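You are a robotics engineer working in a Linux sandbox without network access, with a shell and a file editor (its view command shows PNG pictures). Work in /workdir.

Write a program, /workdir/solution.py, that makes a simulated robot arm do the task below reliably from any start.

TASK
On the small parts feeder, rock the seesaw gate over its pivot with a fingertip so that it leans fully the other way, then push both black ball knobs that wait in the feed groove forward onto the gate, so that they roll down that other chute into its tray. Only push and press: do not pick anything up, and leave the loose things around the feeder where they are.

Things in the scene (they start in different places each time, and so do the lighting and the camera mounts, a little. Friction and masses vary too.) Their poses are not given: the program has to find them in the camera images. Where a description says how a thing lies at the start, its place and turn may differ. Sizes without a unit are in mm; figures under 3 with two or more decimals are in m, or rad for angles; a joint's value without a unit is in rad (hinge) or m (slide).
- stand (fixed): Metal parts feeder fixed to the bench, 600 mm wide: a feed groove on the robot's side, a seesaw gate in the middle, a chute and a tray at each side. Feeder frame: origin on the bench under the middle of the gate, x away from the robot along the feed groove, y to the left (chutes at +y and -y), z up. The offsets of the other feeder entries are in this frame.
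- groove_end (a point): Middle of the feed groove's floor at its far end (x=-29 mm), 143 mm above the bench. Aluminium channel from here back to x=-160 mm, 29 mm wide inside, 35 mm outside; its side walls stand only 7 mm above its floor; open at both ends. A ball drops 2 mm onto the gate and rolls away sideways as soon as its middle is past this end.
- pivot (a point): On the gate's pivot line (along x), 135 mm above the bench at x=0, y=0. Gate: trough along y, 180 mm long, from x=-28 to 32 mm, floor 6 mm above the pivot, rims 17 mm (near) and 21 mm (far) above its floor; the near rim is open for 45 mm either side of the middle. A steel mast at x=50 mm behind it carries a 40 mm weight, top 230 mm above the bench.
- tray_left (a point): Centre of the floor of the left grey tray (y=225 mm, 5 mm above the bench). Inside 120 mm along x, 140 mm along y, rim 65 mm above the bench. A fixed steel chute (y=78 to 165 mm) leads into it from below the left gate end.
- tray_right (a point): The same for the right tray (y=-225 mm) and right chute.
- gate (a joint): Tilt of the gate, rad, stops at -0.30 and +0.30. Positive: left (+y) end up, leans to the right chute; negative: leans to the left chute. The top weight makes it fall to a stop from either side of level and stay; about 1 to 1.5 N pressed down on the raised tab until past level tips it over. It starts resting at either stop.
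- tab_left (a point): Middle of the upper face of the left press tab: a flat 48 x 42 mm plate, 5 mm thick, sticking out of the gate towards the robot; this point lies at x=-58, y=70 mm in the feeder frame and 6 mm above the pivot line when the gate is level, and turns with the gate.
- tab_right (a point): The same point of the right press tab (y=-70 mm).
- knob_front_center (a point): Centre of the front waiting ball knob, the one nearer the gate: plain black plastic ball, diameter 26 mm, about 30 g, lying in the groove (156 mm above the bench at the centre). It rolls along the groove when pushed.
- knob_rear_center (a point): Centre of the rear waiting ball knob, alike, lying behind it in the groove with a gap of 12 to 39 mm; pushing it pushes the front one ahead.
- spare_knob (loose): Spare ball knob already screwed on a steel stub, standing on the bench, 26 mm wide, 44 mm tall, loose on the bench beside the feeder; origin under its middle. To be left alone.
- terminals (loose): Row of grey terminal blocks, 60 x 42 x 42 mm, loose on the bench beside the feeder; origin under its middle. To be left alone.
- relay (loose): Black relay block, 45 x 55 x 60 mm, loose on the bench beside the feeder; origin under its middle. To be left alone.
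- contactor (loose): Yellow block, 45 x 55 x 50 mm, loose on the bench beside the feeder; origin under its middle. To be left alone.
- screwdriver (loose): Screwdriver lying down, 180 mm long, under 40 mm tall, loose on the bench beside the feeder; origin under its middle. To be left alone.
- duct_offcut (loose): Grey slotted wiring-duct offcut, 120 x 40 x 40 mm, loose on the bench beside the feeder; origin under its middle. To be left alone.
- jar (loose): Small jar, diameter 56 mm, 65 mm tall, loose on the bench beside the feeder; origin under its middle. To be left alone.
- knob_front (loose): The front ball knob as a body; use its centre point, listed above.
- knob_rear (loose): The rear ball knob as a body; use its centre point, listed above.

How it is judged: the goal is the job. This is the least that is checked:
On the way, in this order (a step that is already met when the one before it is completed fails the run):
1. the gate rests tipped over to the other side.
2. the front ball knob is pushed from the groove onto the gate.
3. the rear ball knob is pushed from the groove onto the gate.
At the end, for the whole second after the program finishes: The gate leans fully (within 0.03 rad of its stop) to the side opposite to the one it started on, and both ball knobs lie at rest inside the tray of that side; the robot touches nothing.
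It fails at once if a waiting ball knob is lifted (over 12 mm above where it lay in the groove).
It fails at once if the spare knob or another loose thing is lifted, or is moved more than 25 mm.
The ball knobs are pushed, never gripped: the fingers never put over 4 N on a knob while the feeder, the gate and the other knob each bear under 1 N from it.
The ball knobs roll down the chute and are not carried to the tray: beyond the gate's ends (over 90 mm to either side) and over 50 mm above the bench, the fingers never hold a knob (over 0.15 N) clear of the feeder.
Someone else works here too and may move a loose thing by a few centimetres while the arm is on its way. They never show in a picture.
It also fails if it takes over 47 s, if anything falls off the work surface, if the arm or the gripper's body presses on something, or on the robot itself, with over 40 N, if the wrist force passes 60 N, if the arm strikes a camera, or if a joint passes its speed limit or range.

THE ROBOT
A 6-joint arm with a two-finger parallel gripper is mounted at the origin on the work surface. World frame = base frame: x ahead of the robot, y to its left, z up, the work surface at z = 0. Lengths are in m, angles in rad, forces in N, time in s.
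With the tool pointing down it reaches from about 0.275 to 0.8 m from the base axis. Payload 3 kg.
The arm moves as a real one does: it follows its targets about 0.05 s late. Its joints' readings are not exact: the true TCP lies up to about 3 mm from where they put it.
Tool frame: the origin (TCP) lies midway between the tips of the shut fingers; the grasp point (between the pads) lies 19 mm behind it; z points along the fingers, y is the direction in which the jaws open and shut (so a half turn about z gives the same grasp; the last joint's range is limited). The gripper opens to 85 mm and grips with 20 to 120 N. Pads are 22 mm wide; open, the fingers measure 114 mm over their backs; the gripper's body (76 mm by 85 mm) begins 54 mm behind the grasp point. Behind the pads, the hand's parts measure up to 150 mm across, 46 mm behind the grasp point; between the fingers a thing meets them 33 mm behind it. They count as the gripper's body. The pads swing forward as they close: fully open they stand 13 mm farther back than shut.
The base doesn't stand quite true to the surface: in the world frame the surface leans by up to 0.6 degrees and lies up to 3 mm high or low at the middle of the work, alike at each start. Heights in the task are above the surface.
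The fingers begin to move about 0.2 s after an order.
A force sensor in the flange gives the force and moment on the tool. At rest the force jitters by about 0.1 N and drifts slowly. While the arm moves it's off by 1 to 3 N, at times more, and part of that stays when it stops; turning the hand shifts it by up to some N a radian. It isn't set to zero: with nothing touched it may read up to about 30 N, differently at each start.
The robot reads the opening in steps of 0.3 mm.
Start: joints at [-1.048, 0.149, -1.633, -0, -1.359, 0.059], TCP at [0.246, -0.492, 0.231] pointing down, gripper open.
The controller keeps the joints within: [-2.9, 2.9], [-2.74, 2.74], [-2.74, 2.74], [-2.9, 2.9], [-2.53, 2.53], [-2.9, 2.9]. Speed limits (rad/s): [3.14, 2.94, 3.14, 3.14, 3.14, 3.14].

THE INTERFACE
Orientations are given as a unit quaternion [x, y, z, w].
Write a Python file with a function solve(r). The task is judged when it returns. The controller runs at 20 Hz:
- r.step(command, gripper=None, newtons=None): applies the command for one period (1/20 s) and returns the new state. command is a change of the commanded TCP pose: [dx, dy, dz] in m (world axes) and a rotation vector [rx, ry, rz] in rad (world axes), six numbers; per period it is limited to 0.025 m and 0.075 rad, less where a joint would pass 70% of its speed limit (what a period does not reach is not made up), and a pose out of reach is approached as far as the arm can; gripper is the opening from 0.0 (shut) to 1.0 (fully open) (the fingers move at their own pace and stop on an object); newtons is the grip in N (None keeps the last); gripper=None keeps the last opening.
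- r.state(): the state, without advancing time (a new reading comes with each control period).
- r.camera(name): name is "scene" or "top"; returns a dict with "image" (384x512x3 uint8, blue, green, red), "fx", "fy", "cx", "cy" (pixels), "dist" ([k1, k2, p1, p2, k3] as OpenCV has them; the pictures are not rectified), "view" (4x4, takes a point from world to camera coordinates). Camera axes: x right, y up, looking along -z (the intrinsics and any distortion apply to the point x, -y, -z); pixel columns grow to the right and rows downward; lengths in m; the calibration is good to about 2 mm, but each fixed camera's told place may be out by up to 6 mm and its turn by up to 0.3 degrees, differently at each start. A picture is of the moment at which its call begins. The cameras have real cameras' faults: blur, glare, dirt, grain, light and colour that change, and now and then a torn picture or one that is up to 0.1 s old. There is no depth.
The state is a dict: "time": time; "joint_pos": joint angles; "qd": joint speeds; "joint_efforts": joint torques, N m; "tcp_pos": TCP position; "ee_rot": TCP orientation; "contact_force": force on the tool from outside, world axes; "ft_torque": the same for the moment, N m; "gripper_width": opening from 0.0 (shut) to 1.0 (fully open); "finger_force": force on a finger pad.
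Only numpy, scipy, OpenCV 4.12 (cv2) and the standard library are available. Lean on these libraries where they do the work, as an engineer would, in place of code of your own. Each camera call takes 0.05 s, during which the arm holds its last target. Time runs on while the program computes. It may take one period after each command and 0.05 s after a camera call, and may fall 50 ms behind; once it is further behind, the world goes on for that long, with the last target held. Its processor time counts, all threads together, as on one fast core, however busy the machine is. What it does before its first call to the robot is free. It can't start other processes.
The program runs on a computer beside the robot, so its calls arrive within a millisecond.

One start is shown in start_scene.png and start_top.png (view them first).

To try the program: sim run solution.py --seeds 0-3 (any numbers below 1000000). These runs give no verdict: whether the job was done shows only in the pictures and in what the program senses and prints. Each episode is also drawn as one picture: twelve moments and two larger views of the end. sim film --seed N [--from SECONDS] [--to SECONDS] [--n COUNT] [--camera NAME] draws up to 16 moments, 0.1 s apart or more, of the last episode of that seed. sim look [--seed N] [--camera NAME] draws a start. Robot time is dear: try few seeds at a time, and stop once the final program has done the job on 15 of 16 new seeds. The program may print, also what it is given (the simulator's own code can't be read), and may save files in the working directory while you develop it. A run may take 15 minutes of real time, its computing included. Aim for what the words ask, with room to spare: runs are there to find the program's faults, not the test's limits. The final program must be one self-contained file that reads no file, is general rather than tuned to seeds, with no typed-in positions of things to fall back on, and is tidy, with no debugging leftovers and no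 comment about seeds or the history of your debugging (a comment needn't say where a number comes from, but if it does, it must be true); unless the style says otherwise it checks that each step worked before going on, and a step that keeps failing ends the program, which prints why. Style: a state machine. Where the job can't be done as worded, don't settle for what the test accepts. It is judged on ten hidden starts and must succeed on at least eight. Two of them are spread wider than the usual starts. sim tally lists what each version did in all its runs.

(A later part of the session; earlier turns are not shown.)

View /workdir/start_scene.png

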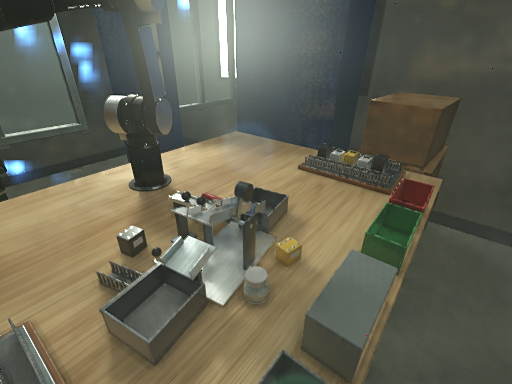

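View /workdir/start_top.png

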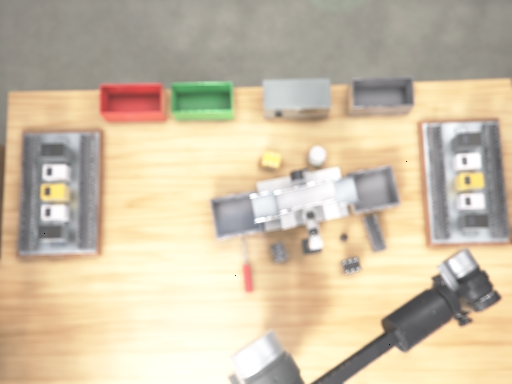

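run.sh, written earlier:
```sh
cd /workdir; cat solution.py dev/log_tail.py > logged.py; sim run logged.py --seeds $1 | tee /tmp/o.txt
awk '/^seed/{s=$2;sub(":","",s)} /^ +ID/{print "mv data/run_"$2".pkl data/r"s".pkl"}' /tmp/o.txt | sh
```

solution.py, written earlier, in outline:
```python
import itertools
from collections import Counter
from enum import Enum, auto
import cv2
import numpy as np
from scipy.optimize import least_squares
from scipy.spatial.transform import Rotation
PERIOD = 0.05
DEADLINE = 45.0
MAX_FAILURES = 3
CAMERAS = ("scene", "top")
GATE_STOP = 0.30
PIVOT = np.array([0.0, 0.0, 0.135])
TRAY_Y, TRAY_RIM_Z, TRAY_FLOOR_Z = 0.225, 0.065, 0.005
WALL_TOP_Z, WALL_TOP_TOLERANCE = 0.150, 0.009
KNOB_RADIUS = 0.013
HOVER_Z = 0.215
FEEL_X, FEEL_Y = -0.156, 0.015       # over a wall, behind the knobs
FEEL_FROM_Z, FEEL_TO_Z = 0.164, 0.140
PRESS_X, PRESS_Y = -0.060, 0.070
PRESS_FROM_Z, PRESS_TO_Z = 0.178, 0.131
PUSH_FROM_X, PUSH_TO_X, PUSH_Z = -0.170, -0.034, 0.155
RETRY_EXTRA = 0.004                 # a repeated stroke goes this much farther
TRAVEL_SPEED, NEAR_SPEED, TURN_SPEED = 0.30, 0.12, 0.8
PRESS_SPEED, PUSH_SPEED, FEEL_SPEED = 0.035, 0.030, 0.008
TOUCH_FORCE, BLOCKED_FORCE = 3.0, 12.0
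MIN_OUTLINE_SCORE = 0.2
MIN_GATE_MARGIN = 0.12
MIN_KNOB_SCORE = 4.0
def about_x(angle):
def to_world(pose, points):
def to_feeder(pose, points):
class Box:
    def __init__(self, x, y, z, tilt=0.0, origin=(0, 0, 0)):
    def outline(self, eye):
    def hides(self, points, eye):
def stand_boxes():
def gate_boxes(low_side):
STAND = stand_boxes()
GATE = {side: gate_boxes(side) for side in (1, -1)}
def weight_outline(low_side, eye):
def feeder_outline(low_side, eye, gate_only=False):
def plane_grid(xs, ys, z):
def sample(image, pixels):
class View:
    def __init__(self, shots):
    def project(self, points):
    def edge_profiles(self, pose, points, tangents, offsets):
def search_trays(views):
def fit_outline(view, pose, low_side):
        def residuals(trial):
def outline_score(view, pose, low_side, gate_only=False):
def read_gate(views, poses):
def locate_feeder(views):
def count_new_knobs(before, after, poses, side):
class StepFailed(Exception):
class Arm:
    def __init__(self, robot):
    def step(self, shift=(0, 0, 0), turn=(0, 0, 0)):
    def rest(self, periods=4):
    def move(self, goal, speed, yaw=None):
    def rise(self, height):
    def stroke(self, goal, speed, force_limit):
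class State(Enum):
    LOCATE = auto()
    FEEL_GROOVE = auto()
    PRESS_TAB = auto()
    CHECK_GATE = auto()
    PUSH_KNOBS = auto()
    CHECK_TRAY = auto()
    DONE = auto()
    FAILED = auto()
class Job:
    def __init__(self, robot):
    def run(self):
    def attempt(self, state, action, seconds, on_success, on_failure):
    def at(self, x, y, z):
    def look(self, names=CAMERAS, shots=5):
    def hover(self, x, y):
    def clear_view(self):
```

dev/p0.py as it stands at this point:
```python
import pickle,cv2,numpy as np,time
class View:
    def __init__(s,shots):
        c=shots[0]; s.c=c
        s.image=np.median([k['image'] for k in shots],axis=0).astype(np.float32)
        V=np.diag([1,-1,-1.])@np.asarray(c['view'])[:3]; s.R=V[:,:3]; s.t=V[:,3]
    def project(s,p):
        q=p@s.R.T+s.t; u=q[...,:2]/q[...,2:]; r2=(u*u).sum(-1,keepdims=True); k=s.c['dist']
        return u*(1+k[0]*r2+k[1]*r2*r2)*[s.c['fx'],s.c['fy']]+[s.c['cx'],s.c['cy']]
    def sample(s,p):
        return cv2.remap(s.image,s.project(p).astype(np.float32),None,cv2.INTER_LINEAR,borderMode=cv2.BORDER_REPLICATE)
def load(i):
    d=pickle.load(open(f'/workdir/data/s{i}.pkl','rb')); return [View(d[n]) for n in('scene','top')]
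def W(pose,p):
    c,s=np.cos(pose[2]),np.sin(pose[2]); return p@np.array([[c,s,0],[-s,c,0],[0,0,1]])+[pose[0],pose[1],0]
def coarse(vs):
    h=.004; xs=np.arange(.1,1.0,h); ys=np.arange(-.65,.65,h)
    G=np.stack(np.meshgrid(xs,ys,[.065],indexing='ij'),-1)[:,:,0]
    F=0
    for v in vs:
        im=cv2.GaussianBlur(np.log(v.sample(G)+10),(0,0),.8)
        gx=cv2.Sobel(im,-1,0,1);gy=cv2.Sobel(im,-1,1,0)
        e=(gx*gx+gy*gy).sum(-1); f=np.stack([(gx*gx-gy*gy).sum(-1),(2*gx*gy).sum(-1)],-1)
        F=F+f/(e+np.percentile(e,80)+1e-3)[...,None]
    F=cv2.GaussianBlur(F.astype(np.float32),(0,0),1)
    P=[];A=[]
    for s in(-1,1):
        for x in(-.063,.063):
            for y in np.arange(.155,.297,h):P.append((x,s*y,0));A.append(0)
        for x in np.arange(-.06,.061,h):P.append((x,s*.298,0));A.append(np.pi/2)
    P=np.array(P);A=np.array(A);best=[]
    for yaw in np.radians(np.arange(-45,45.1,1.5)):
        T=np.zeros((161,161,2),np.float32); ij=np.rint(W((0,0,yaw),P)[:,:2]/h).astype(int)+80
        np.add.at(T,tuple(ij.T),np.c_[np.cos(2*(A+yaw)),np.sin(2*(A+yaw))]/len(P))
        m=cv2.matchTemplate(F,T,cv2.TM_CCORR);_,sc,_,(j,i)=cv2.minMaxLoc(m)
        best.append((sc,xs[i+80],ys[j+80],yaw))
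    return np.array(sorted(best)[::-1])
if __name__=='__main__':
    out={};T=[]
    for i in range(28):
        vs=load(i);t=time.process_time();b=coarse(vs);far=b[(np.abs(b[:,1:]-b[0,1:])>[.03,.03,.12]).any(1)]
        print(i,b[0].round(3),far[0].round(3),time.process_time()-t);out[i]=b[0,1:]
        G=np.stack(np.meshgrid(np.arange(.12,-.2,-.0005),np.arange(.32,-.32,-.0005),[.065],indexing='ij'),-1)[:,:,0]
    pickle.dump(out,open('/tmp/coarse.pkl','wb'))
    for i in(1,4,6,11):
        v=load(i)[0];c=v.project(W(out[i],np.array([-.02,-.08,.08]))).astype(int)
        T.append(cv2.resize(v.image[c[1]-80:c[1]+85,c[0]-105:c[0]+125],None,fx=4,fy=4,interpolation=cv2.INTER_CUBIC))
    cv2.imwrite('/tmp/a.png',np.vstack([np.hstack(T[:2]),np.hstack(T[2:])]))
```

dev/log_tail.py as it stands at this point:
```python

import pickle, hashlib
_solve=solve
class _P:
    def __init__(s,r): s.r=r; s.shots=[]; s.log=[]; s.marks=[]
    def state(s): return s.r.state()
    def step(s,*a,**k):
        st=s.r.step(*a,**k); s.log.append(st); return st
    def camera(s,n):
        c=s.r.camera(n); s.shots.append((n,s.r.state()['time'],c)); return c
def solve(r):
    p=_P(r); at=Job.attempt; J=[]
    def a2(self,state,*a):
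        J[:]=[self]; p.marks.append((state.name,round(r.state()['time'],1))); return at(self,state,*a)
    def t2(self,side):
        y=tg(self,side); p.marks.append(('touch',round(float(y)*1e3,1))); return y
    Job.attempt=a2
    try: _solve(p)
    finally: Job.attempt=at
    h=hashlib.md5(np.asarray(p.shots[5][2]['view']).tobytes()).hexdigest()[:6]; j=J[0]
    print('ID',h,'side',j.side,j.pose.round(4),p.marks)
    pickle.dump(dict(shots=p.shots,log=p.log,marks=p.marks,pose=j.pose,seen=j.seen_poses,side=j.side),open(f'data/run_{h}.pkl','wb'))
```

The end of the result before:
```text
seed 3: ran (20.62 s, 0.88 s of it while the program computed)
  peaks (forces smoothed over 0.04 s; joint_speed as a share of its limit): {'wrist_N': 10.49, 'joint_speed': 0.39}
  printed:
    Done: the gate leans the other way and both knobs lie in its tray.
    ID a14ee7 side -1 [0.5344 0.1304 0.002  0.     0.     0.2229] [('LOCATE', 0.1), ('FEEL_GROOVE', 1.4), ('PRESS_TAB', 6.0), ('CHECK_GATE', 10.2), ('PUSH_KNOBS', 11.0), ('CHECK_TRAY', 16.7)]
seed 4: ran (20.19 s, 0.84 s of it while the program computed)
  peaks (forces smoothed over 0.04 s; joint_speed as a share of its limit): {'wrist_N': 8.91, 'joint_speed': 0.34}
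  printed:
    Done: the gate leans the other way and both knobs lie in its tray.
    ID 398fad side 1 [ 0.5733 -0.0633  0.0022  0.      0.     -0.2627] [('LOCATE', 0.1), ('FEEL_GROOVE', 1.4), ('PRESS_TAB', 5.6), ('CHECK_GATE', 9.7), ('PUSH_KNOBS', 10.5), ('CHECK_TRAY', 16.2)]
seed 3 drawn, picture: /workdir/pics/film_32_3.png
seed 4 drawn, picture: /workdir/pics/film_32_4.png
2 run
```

```bash
cd /workdir; sim film --seed 3 --from 13 --to 17.4 --n 12; cat > dev/sheet.py <<'E'
import sys,pickle;sys.path.insert(0,'/workdir')
from solution import *
def load(i):
    d=pickle.load(open(f'/workdir/data/r{i}.pkl','rb'))
    S={n:[c for m,t,c in d['shots'] if m==n] for n in CAMERAS}
    return d,{n:View(S[n][:5]) for n in S},{n:View(S[n][-5:]) for n in S}
if __name__=='__main__':
  R=[]
  for i in sys.argv[1:]:
    d,B,A=load(i);G=plane_grid(np.arange(.1,-.18,-.001),np.arange(.32,-.32,-.001),.02)
    row=[sample(v['top'].image,v['top'].project(to_world(d['seen']['top'],G.reshape(-1,3)).reshape(G.shape)))[:280] for v in(B,A)]
    c=A['scene'].project(to_world(d['seen']['scene'],np.array([[-.02,-.05,.08]])))[0]
    row.append(cv2.resize(cv2.getRectSubPix(A['scene'].image,(230,140),tuple(c)),None,fx=2,fy=2,interpolation=cv2.INTER_CUBIC))
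    row=[(r-np.percentile(r,.05))/(np.percentile(r,99)-np.percentile(r,.05))*255 for r in row]
    r=np.hstack(row).clip(0,255).astype(np.uint8);cv2.putText(r,f"{i} -> {'L' if d['side']>0 else 'R'}",(5,270),0,.8,(255,0,0),2);R.append(r)
  cv2.imwrite('/tmp/a.png',np.vstack(R))
E
python3 dev/sheet.py 3 4; python3 - <<'E'
import pickle,numpy as np
from solution import *
np.set_printoptions(precision=1,suppress=True,linewidth=200)
d=pickle.load(open('data/r3.pkl','rb'))
for s in d['log'][::3]:
    if 5.5<s['time']<17: print(round(s['time'],2),to_feeder(d['pose'],s['tcp_pos'])*1e3,Rotation.from_rotvec(d['pose'][3:]).inv().apply(s['contact_force']))
E
cp $(ls -t pics/part_*_3.png|head -1) /tmp/b.png
```

View /tmp/a.png

View /tmp/b.png

```text
picture: /workdir/pics/part_1_3.png
5.57 [-156.    14.9  152.9] [1.  0.2 0.2]
5.72 [-156.    14.9  151.7] [1.3 0.2 0.5]
5.87 [-156.1   14.9  150.5] [ 1.3 -0.1  0.2]
6.02 [-156.    14.9  150. ] [-1.   0.8 10.3]
6.17 [-157.5   14.7  151. ] [ 1.4 -0.2  0.1]
6.32 [-159.5   14.4  170.8] [ 0.3  0.8 -0.7]
6.47 [-157.8   14.7  194.8] [ 0.9 -0.1 -0. ]
6.62 [-156.8   14.8  210.3] [1.2 0.4 1.6]
6.77 [-150.2   10.2  215.4] [-0.4  2.   0.4]
6.92 [-117.3  -18.3  218.5] [0.6 0.  0.3]
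7.07 [-77.7 -53.2 218.2] [ 1.5 -1.2  0.8]
7.22 [-60.4 -69.4 216.5] [ 2.1 -0.7 -0.1]
7.37 [-57.5 -69.7 211.6] [0.7 0.1 1.5]
7.52 [-59.3 -69.6 190.3] [ 1.1  0.1 -1.2]
7.67 [-60.6 -69.6 177.7] [0.7 0.2 0. ]
7.82 [-60.6 -69.6 177.5] [1.  0.2 0.8]
7.97 [-59.1 -69.7 176.7] [1.  0.2 0.9]
8.12 [-59.5 -69.8 170.5] [ 0.2 -0.6  0.6]
8.27 [-59.8 -70.4 164.8] [ 0.6 -0.1  1. ]
8.42 [-59.7 -70.5 159.6] [ 0.3 -1.   0.5]
8.57 [-59.8 -70.5 154.2] [ 0.9 -0.1  0.2]
8.72 [-59.8 -70.5 149. ] [0.2 0.2 0.5]
8.87 [-59.7 -70.5 143.8] [ 0.1  0.  -0.1]
9.02 [-59.6 -70.5 138.7] [0.9 0.  0.2]
9.17 [-59.5 -70.5 133.5] [0.3 0.1 0.5]
9.32 [-59.7 -70.5 131.2] [-0.2 -0.1  0.4]
9.47 [-59.7 -70.5 131.2] [-0.2  0.   0.5]
9.62 [-63.8 -70.3 136.2] [-0.2 -0.3 -0.9]
9.77 [-61.2 -70.5 161.7] [1.  0.4 0.5]
9.92 [-60.3 -70.5 186.9] [0.3 0.2 0.3]
10.07 [-59.8 -70.7 206.4] [ 0.6  0.8 -0.4]
10.22 [-59.5 -71.  214.2] [-0.1 -0.4 -1.2]
10.37 [-74.4 -63.5 215.9] [ 0.9 -0.1 -0.6]
10.52 [-120.1  -35.5  215.9] [ 0.2  0.6 -0.1]
10.67 [-159.4   -9.6  218.6] [-1.1  0.2 -0.3]
11.07 [-168.8   -1.5  217.5] [ 0.7 -0.1 -0. ]
11.22 [-169.9   -0.8  214.1] [ 0.1 -0.6  1.7]
11.37 [-169.6   -0.5  194.3] [0.8 0.3 1.3]
11.52 [-170.6   -0.5  170.3] [ 0.7  0.1 -0.4]
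11.67 [-170.7   -0.5  155.7] [ 0.5 -0.1 -0.9]
11.82 [-170.6   -0.5  154.6] [-0.  -0.2 -0.3]
11.97 [-170.7   -0.5  154.2] [ 0.1 -0.3 -0. ]
12.12 [-166.1   -0.   154. ] [0.7 0.1 0.2]
12.27 [-160.1    0.7  155.1] [ 0.4 -0.2  0.4]
12.42 [-155.2    1.2  155.5] [ 0.3 -0.3  0.3]
12.57 [-150.5    1.5  155.7] [ 0.7  0.5 -0.2]
12.72 [-145.9    0.7  155.8] [-0.1  0.2 -0.1]
12.87 [-141.4    0.   155.9] [-0.1  0.5  0.1]
13.02 [-136.9   -0.2  155.9] [ 0.5  0.2 -0.3]
13.17 [-132.4   -0.3  156. ] [-0.1  0.3  0.1]
13.32 [-128.    -0.3  156. ] [-0.3 -0.1  0.3]
13.47 [-123.6    0.1  156. ] [0.4 0.  0.3]
13.62 [-119.1    0.2  155.9] [ 0.4 -0.1 -0.5]
13.77 [-114.7    0.3  155.9] [-0.9 -0.2  0.8]
13.92 [-110.2    0.3  156. ] [0.2 0.3 0.2]
14.07 [-105.8    0.3  156. ] [-0.6  0.6  0.2]
14.22 [-101.3    0.3  156. ] [0.3 0.4 0.5]
14.37 [-96.9   0.3 156. ] [ 0.4 -0.3  0.1]
14.52 [-92.4   0.3 156. ] [-0.3  0.6  0.2]
14.67 [-87.9   0.4 156. ] [-0.2  0.6 -0.3]
14.82 [-83.5   0.4 156. ] [-0.4 -0.4  0.1]
14.97 [-79.    0.4 156. ] [-0.5  0.6 -0.1]
15.12 [-74.6   0.4 156.1] [ 0.4 -0.6  0.2]
15.27 [-70.    0.4 156.1] [0.  0.1 0.6]
15.42 [-65.5   0.5 156.1] [ 0.4 -0.3  0.1]
15.57 [-60.9   0.5 156.1] [ 0.3 -0.6 -0.1]
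15.72 [-56.3   0.5 156.1] [ 1.3 -0.4  0. ]
15.87 [-51.6   0.5 156.1] [ 0.4 -0.2 -0.1]
16.02 [-47.    0.6 156.1] [-0.2 -0.5 -0.3]
16.17 [-42.5   0.6 156.1] [ 0.  -0.1  0.1]
16.32 [-38.6   0.6 156.1] [ 0.3 -0.2  0.4]
16.47 [-34.3   0.6 156.2] [-0.2 -0.1  0.2]
16.62 [-32.6   0.6 156. ] [-0.1  0.3 -0.1]
16.77 [-33.3   0.5 156. ] [-0.6  0.2 -0.5]
16.92 [-35.3   0.3 165.6] [ 0.2  1.4 -0.8]
```

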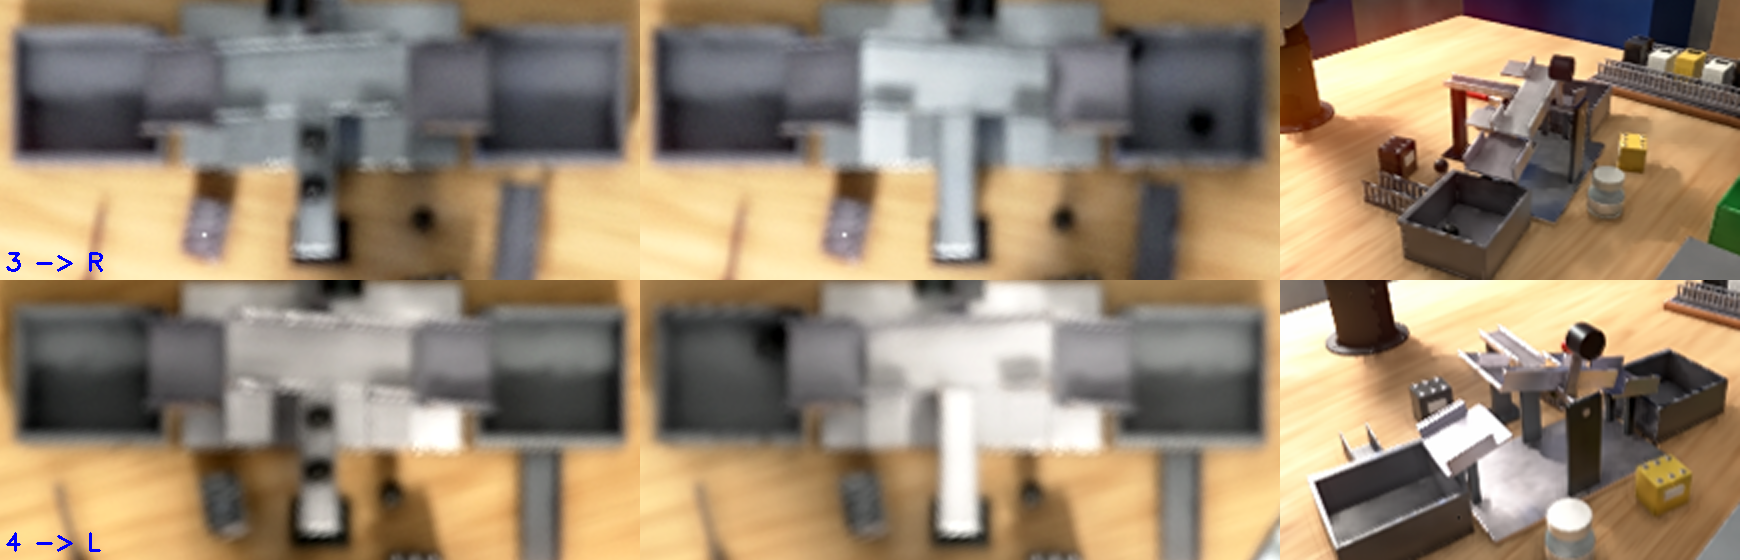

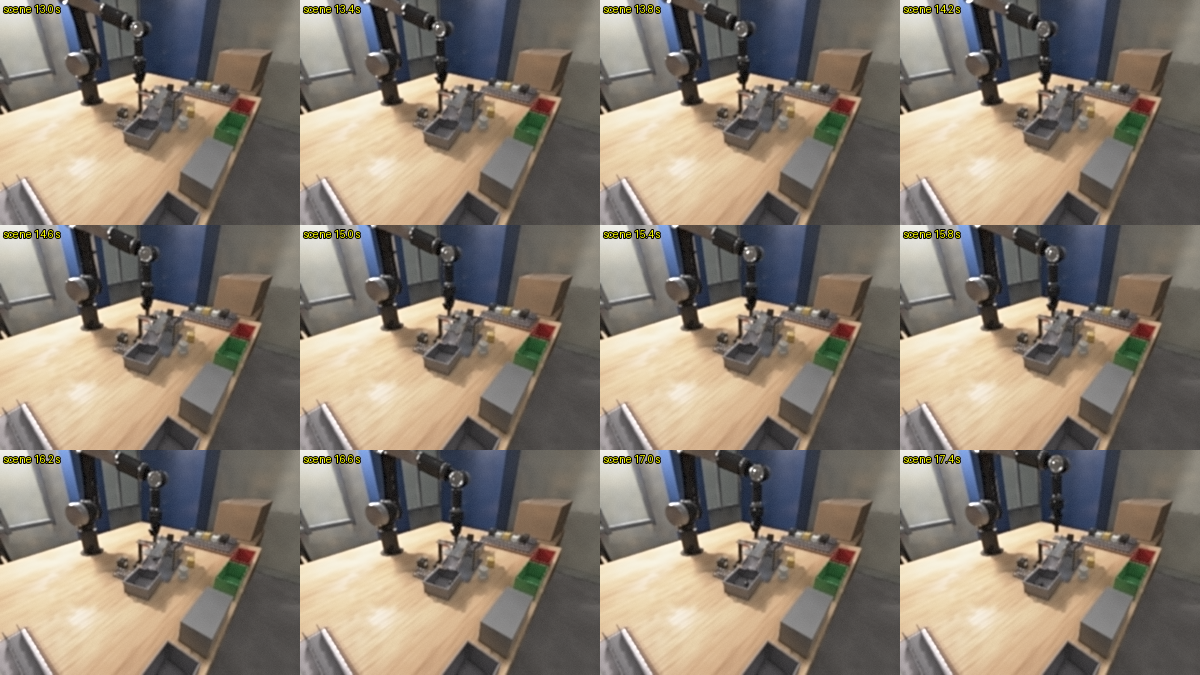

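```bash
cd /workdir; cp dev/log_tail.py /tmp/lt.py; sed -i 's/    try: _solve(p)/    try: _solve(p); [J[0].look() for _ in range(22)]/' dev/log_tail.py; sh dev/run.sh 0,8,9,11; cp /tmp/lt.py dev/log_tail.py
cat > dev/settle.py <<'E'
from sheet import *
R=[]
for i in(0,8,9,11):
    d,B,A=load(i)
    for n in CAMERAS:
        S=[(t,c) for m,t,c in d['shots'] if m==n and t>d['marks'][-1][1]];row=[]
        for k in(0,1,2,3,4,6,8,11,14,18,22):
            v=View([c for t,c in S[5*k:5*k+5]]);c=v.project(to_world(d['seen'][n],np.array([[0,d['side']*.225,.04]])))[0];w=56 if n=='top' or d['side']>0 else 96
            r=cv2.resize(cv2.getRectSubPix(v.image,(w,w),tuple(c)),(168,168),interpolation=cv2.INTER_CUBIC);r=(((r-r.min())/np.ptp(r))**.6*255).astype(np.uint8)
            cv2.putText(r,'%.1f'%(S[5*k][0]-d['marks'][-1][1]),(2,14),0,.5,(255,0,0),1);row.append(r)
        R.append(np.hstack(row))
cv2.imwrite('/tmp/a.png',np.vstack(R))
E
cd dev; python3 settle.py
```

View /tmp/a.png

```text
seed 0: stopped at 31.52 s: the program stopped with an error, or used up its computing time (31.52 s, 1.77 s of it while the program computed)
  peaks (forces smoothed over 0.04 s; joint_speed as a share of its limit): {'wrist_N': 11.16, 'joint_speed': 0.4}
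  printed:
    Traceback (most recent call last):
      File "/workdir/logged.py", line 488, in solve
        pickle.dump(dict(shots=p.shots,log=p.log,marks=p.marks,pose=j.pose,seen=j.seen_poses,side=j.side),open(f'data/run_{h}.pkl','wb'))
        ~~~~~~~~~~~^^^^^^^^^^^^^^^^^^^^^^^^^^^^^^^^^^^^^^^^^^^^^^^^^^^^^^^^^^^^^^^^^^^^^^^^^^^^^^^^^^^^^^^^^^^^^^^^^^^^^^^^^^^^^^^^^^^^^^
    OSError: [Errno 27] File too large
    Done: the gate leans the other way and both knobs lie in its tray.
    ID 18d3af side -1 [ 0.5538  0.1477  0.0017  0.      0.     -0.1627] [('LOCATE', 0.1), ('FEEL_GROOVE', 1.5), ('PRESS_TAB', 6.4), ('CHECK_GATE', 10.6), ('PUSH_KNOBS', 11.4), ('CHECK_TRAY', 17.1)]
seed 8: stopped at 31.70 s: the program stopped with an error, or used up its computing time (31.7 s, 0.9 s of it while the program computed)
  peaks (forces smoothed over 0.04 s; joint_speed as a share of its limit): {'wrist_N': 10.93, 'joint_speed': 0.37}
  printed:
    Traceback (most recent call last):
      File "/workdir/logged.py", line 488, in solve
        pickle.dump(dict(shots=p.shots,log=p.log,marks=p.marks,pose=j.pose,seen=j.seen_poses,side=j.side),open(f'data/run_{h}.pkl','wb'))
        ~~~~~~~~~~~^^^^^^^^^^^^^^^^^^^^^^^^^^^^^^^^^^^^^^^^^^^^^^^^^^^^^^^^^^^^^^^^^^^^^^^^^^^^^^^^^^^^^^^^^^^^^^^^^^^^^^^^^^^^^^^^^^^^^^
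    OSError: [Errno 27] File too large
    Done: the gate leans the other way and both knobs lie in its tray.
    ID dc28f8 side 1 [ 0.6095  0.1709 -0.0049  0.      0.      0.177 ] [('LOCATE', 0.1), ('FEEL_GROOVE', 1.4), ('PRESS_TAB', 7.1), ('CHECK_GATE', 11.4), ('PUSH_KNOBS', 12.2), ('CHECK_TRAY', 17.9)]
seed 9: stopped at 30.91 s: the program stopped with an error, or used up its computing time (30.91 s, 1.86 s of it while the program computed)
  peaks (forces smoothed over 0.04 s; joint_speed as a share of its limit): {'wrist_N': 10.05, 'joint_speed': 0.36}
  printed:
    Traceback (most recent call last):
      File "/workdir/logged.py", line 488, in solve
        pickle.dump(dict(shots=p.shots,log=p.log,marks=p.marks,pose=j.pose,seen=j.seen_poses,side=j.side),open(f'data/run_{h}.pkl','wb'))
        ~~~~~~~~~~~^^^^^^^^^^^^^^^^^^^^^^^^^^^^^^^^^^^^^^^^^^^^^^^^^^^^^^^^^^^^^^^^^^^^^^^^^^^^^^^^^^^^^^^^^^^^^^^^^^^^^^^^^^^^^^^^^^^^^^
    OSError: [Errno 27] File too large
    Done: the gate leans the other way and both knobs lie in its tray.
    ID a98722 side 1 [0.552  0.0154 0.0023 0.     0.     0.0654] [('LOCATE', 0.1), ('FEEL_GROOVE', 1.5), ('PRESS_TAB', 5.7), ('CHECK_GATE', 9.9), ('PUSH_KNOBS', 10.7), ('CHECK_TRAY', 16.4)]
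seed 11: stopped at 29.99 s: the program stopped with an error, or used up its computing time (29.99 s, 0.89 s of it while the program computed)
  peaks (forces smoothed over 0.04 s; joint_speed as a share of its limit): {'wrist_N': 8.6, 'joint_speed': 0.32}
  printed:
    Traceback (most recent call last):
      File "/workdir/logged.py", line 488, in solve
        pickle.dump(dict(shots=p.shots,log=p.log,marks=p.marks,pose=j.pose,seen=j.seen_poses,side=j.side),open(f'data/run_{h}.pkl','wb'))
        ~~~~~~~~~~~^^^^^^^^^^^^^^^^^^^^^^^^^^^^^^^^^^^^^^^^^^^^^^^^^^^^^^^^^^^^^^^^^^^^^^^^^^^^^^^^^^^^^^^^^^^^^^^^^^^^^^^^^^^^^^^^^^^^^^
    OSError: [Errno 27] File too large
    Done: the gate leans the other way and both knobs lie in its tray.
    ID 3cb795 side 1 [ 0.6061 -0.1007  0.0023  0.      0.     -0.2145] [('LOCATE', 0.1), ('FEEL_GROOVE', 1.4), ('PRESS_TAB', 5.5), ('CHECK_GATE', 9.7), ('PUSH_KNOBS', 10.5), ('CHECK_TRAY', 16.2)]
seed 0 drawn, picture: /workdir/pics/film_36_0.png
seed 8 drawn, picture: /workdir/pics/film_36_8.png
seed 9 drawn, picture: /workdir/pics/film_36_9.png
seed 11 drawn, picture: /workdir/pics/film_36_11.png
4 run
Traceback (most recent call last):
  File "/workdir/dev/settle.py", line 4, in <module>
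    d,B,A=load(i)
          ~~~~^^^
  File "/workdir/dev/sheet.py", line 4, in load
    d=pickle.load(open(f'/workdir/data/r{i}.pkl','rb'))
_pickle.UnpicklingError: pickle data was truncated
```

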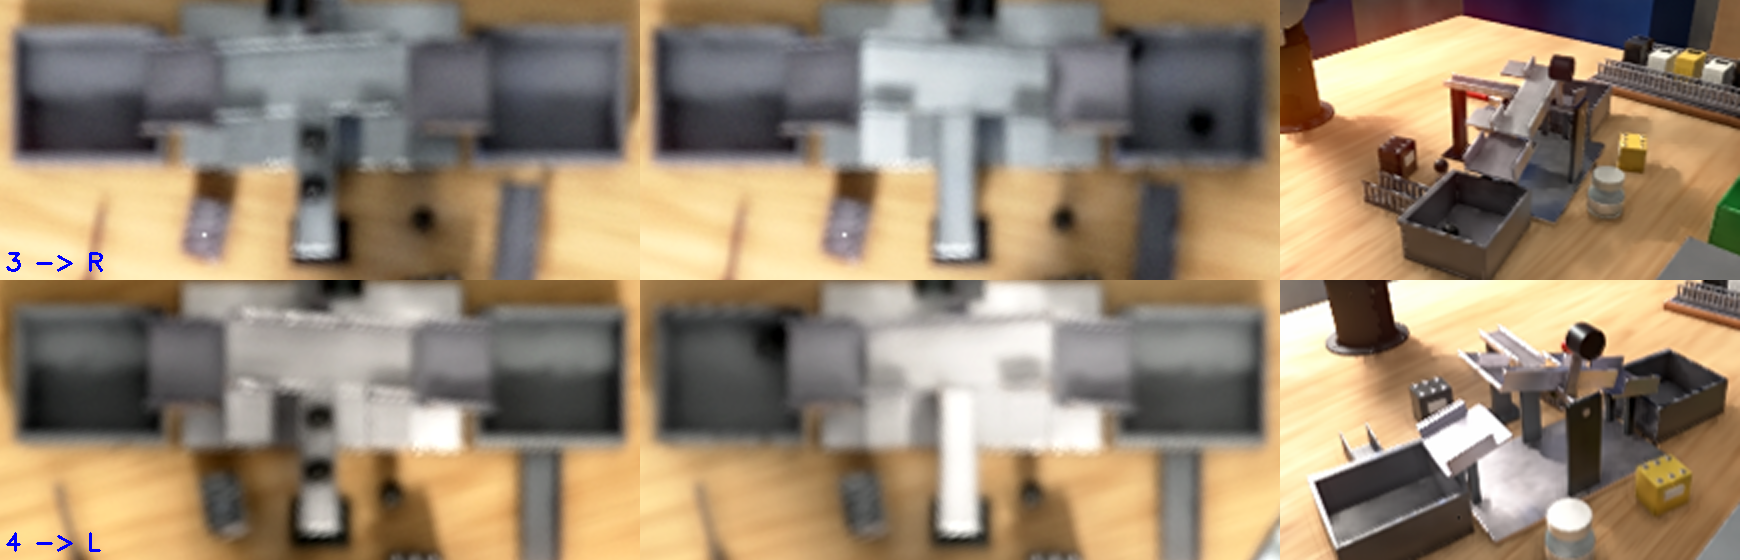

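```bash
cd /workdir; ls -la data/r*; python3 - <<'E'
import pickle
from solution import *
for i,side,t in((0,-1,17.1),(8,1,17.9),(9,1,16.4),(11,1,16.2)):
    u=pickle._Unpickler(open(f'data/r{i}.pkl','rb'))
    try:u.load()
    except Exception as e:pass
    sh=[x for x in u.memo.values() if isinstance(x,tuple) and len(x)==3 and isinstance(x[0],str) and x[0] in CAMERAS]
    P,S=locate_feeder({n:View([c for m,_,c in sh if m==n][:5]) for n in CAMERAS});print(len(sh))
    pickle.dump(dict(shots=sh,seen=P,side=side,marks=[('CHECK_TRAY',t)]),open(f'data/r{i}.pkl','wb'))
E
cd dev; sed -i 's/for k in(0,1,2,3,4,6,8,11,14,18,22)/for k in np.linspace(0,len(S)\/\/5-1,10).round().astype(int)/' settle.py; python3 settle.py
```

View /tmp/a.png

View /workdir/pics/film_36_8.png

```text
-rw-r--r-- 1 agent agent 67108864 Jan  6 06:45 data/r0.pkl
-rw-r--r-- 1 agent agent 67108864 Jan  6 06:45 data/r11.pkl
-rw-r--r-- 1 agent agent 14940365 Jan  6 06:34 data/r3.pkl
-rw-r--r-- 1 agent agent 14936050 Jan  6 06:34 data/r4.pkl
-rw-r--r-- 1 agent agent 67108864 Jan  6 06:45 data/r8.pkl
-rw-r--r-- 1 agent agent 67108864 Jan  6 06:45 data/r9.pkl
113
113
113
113
```

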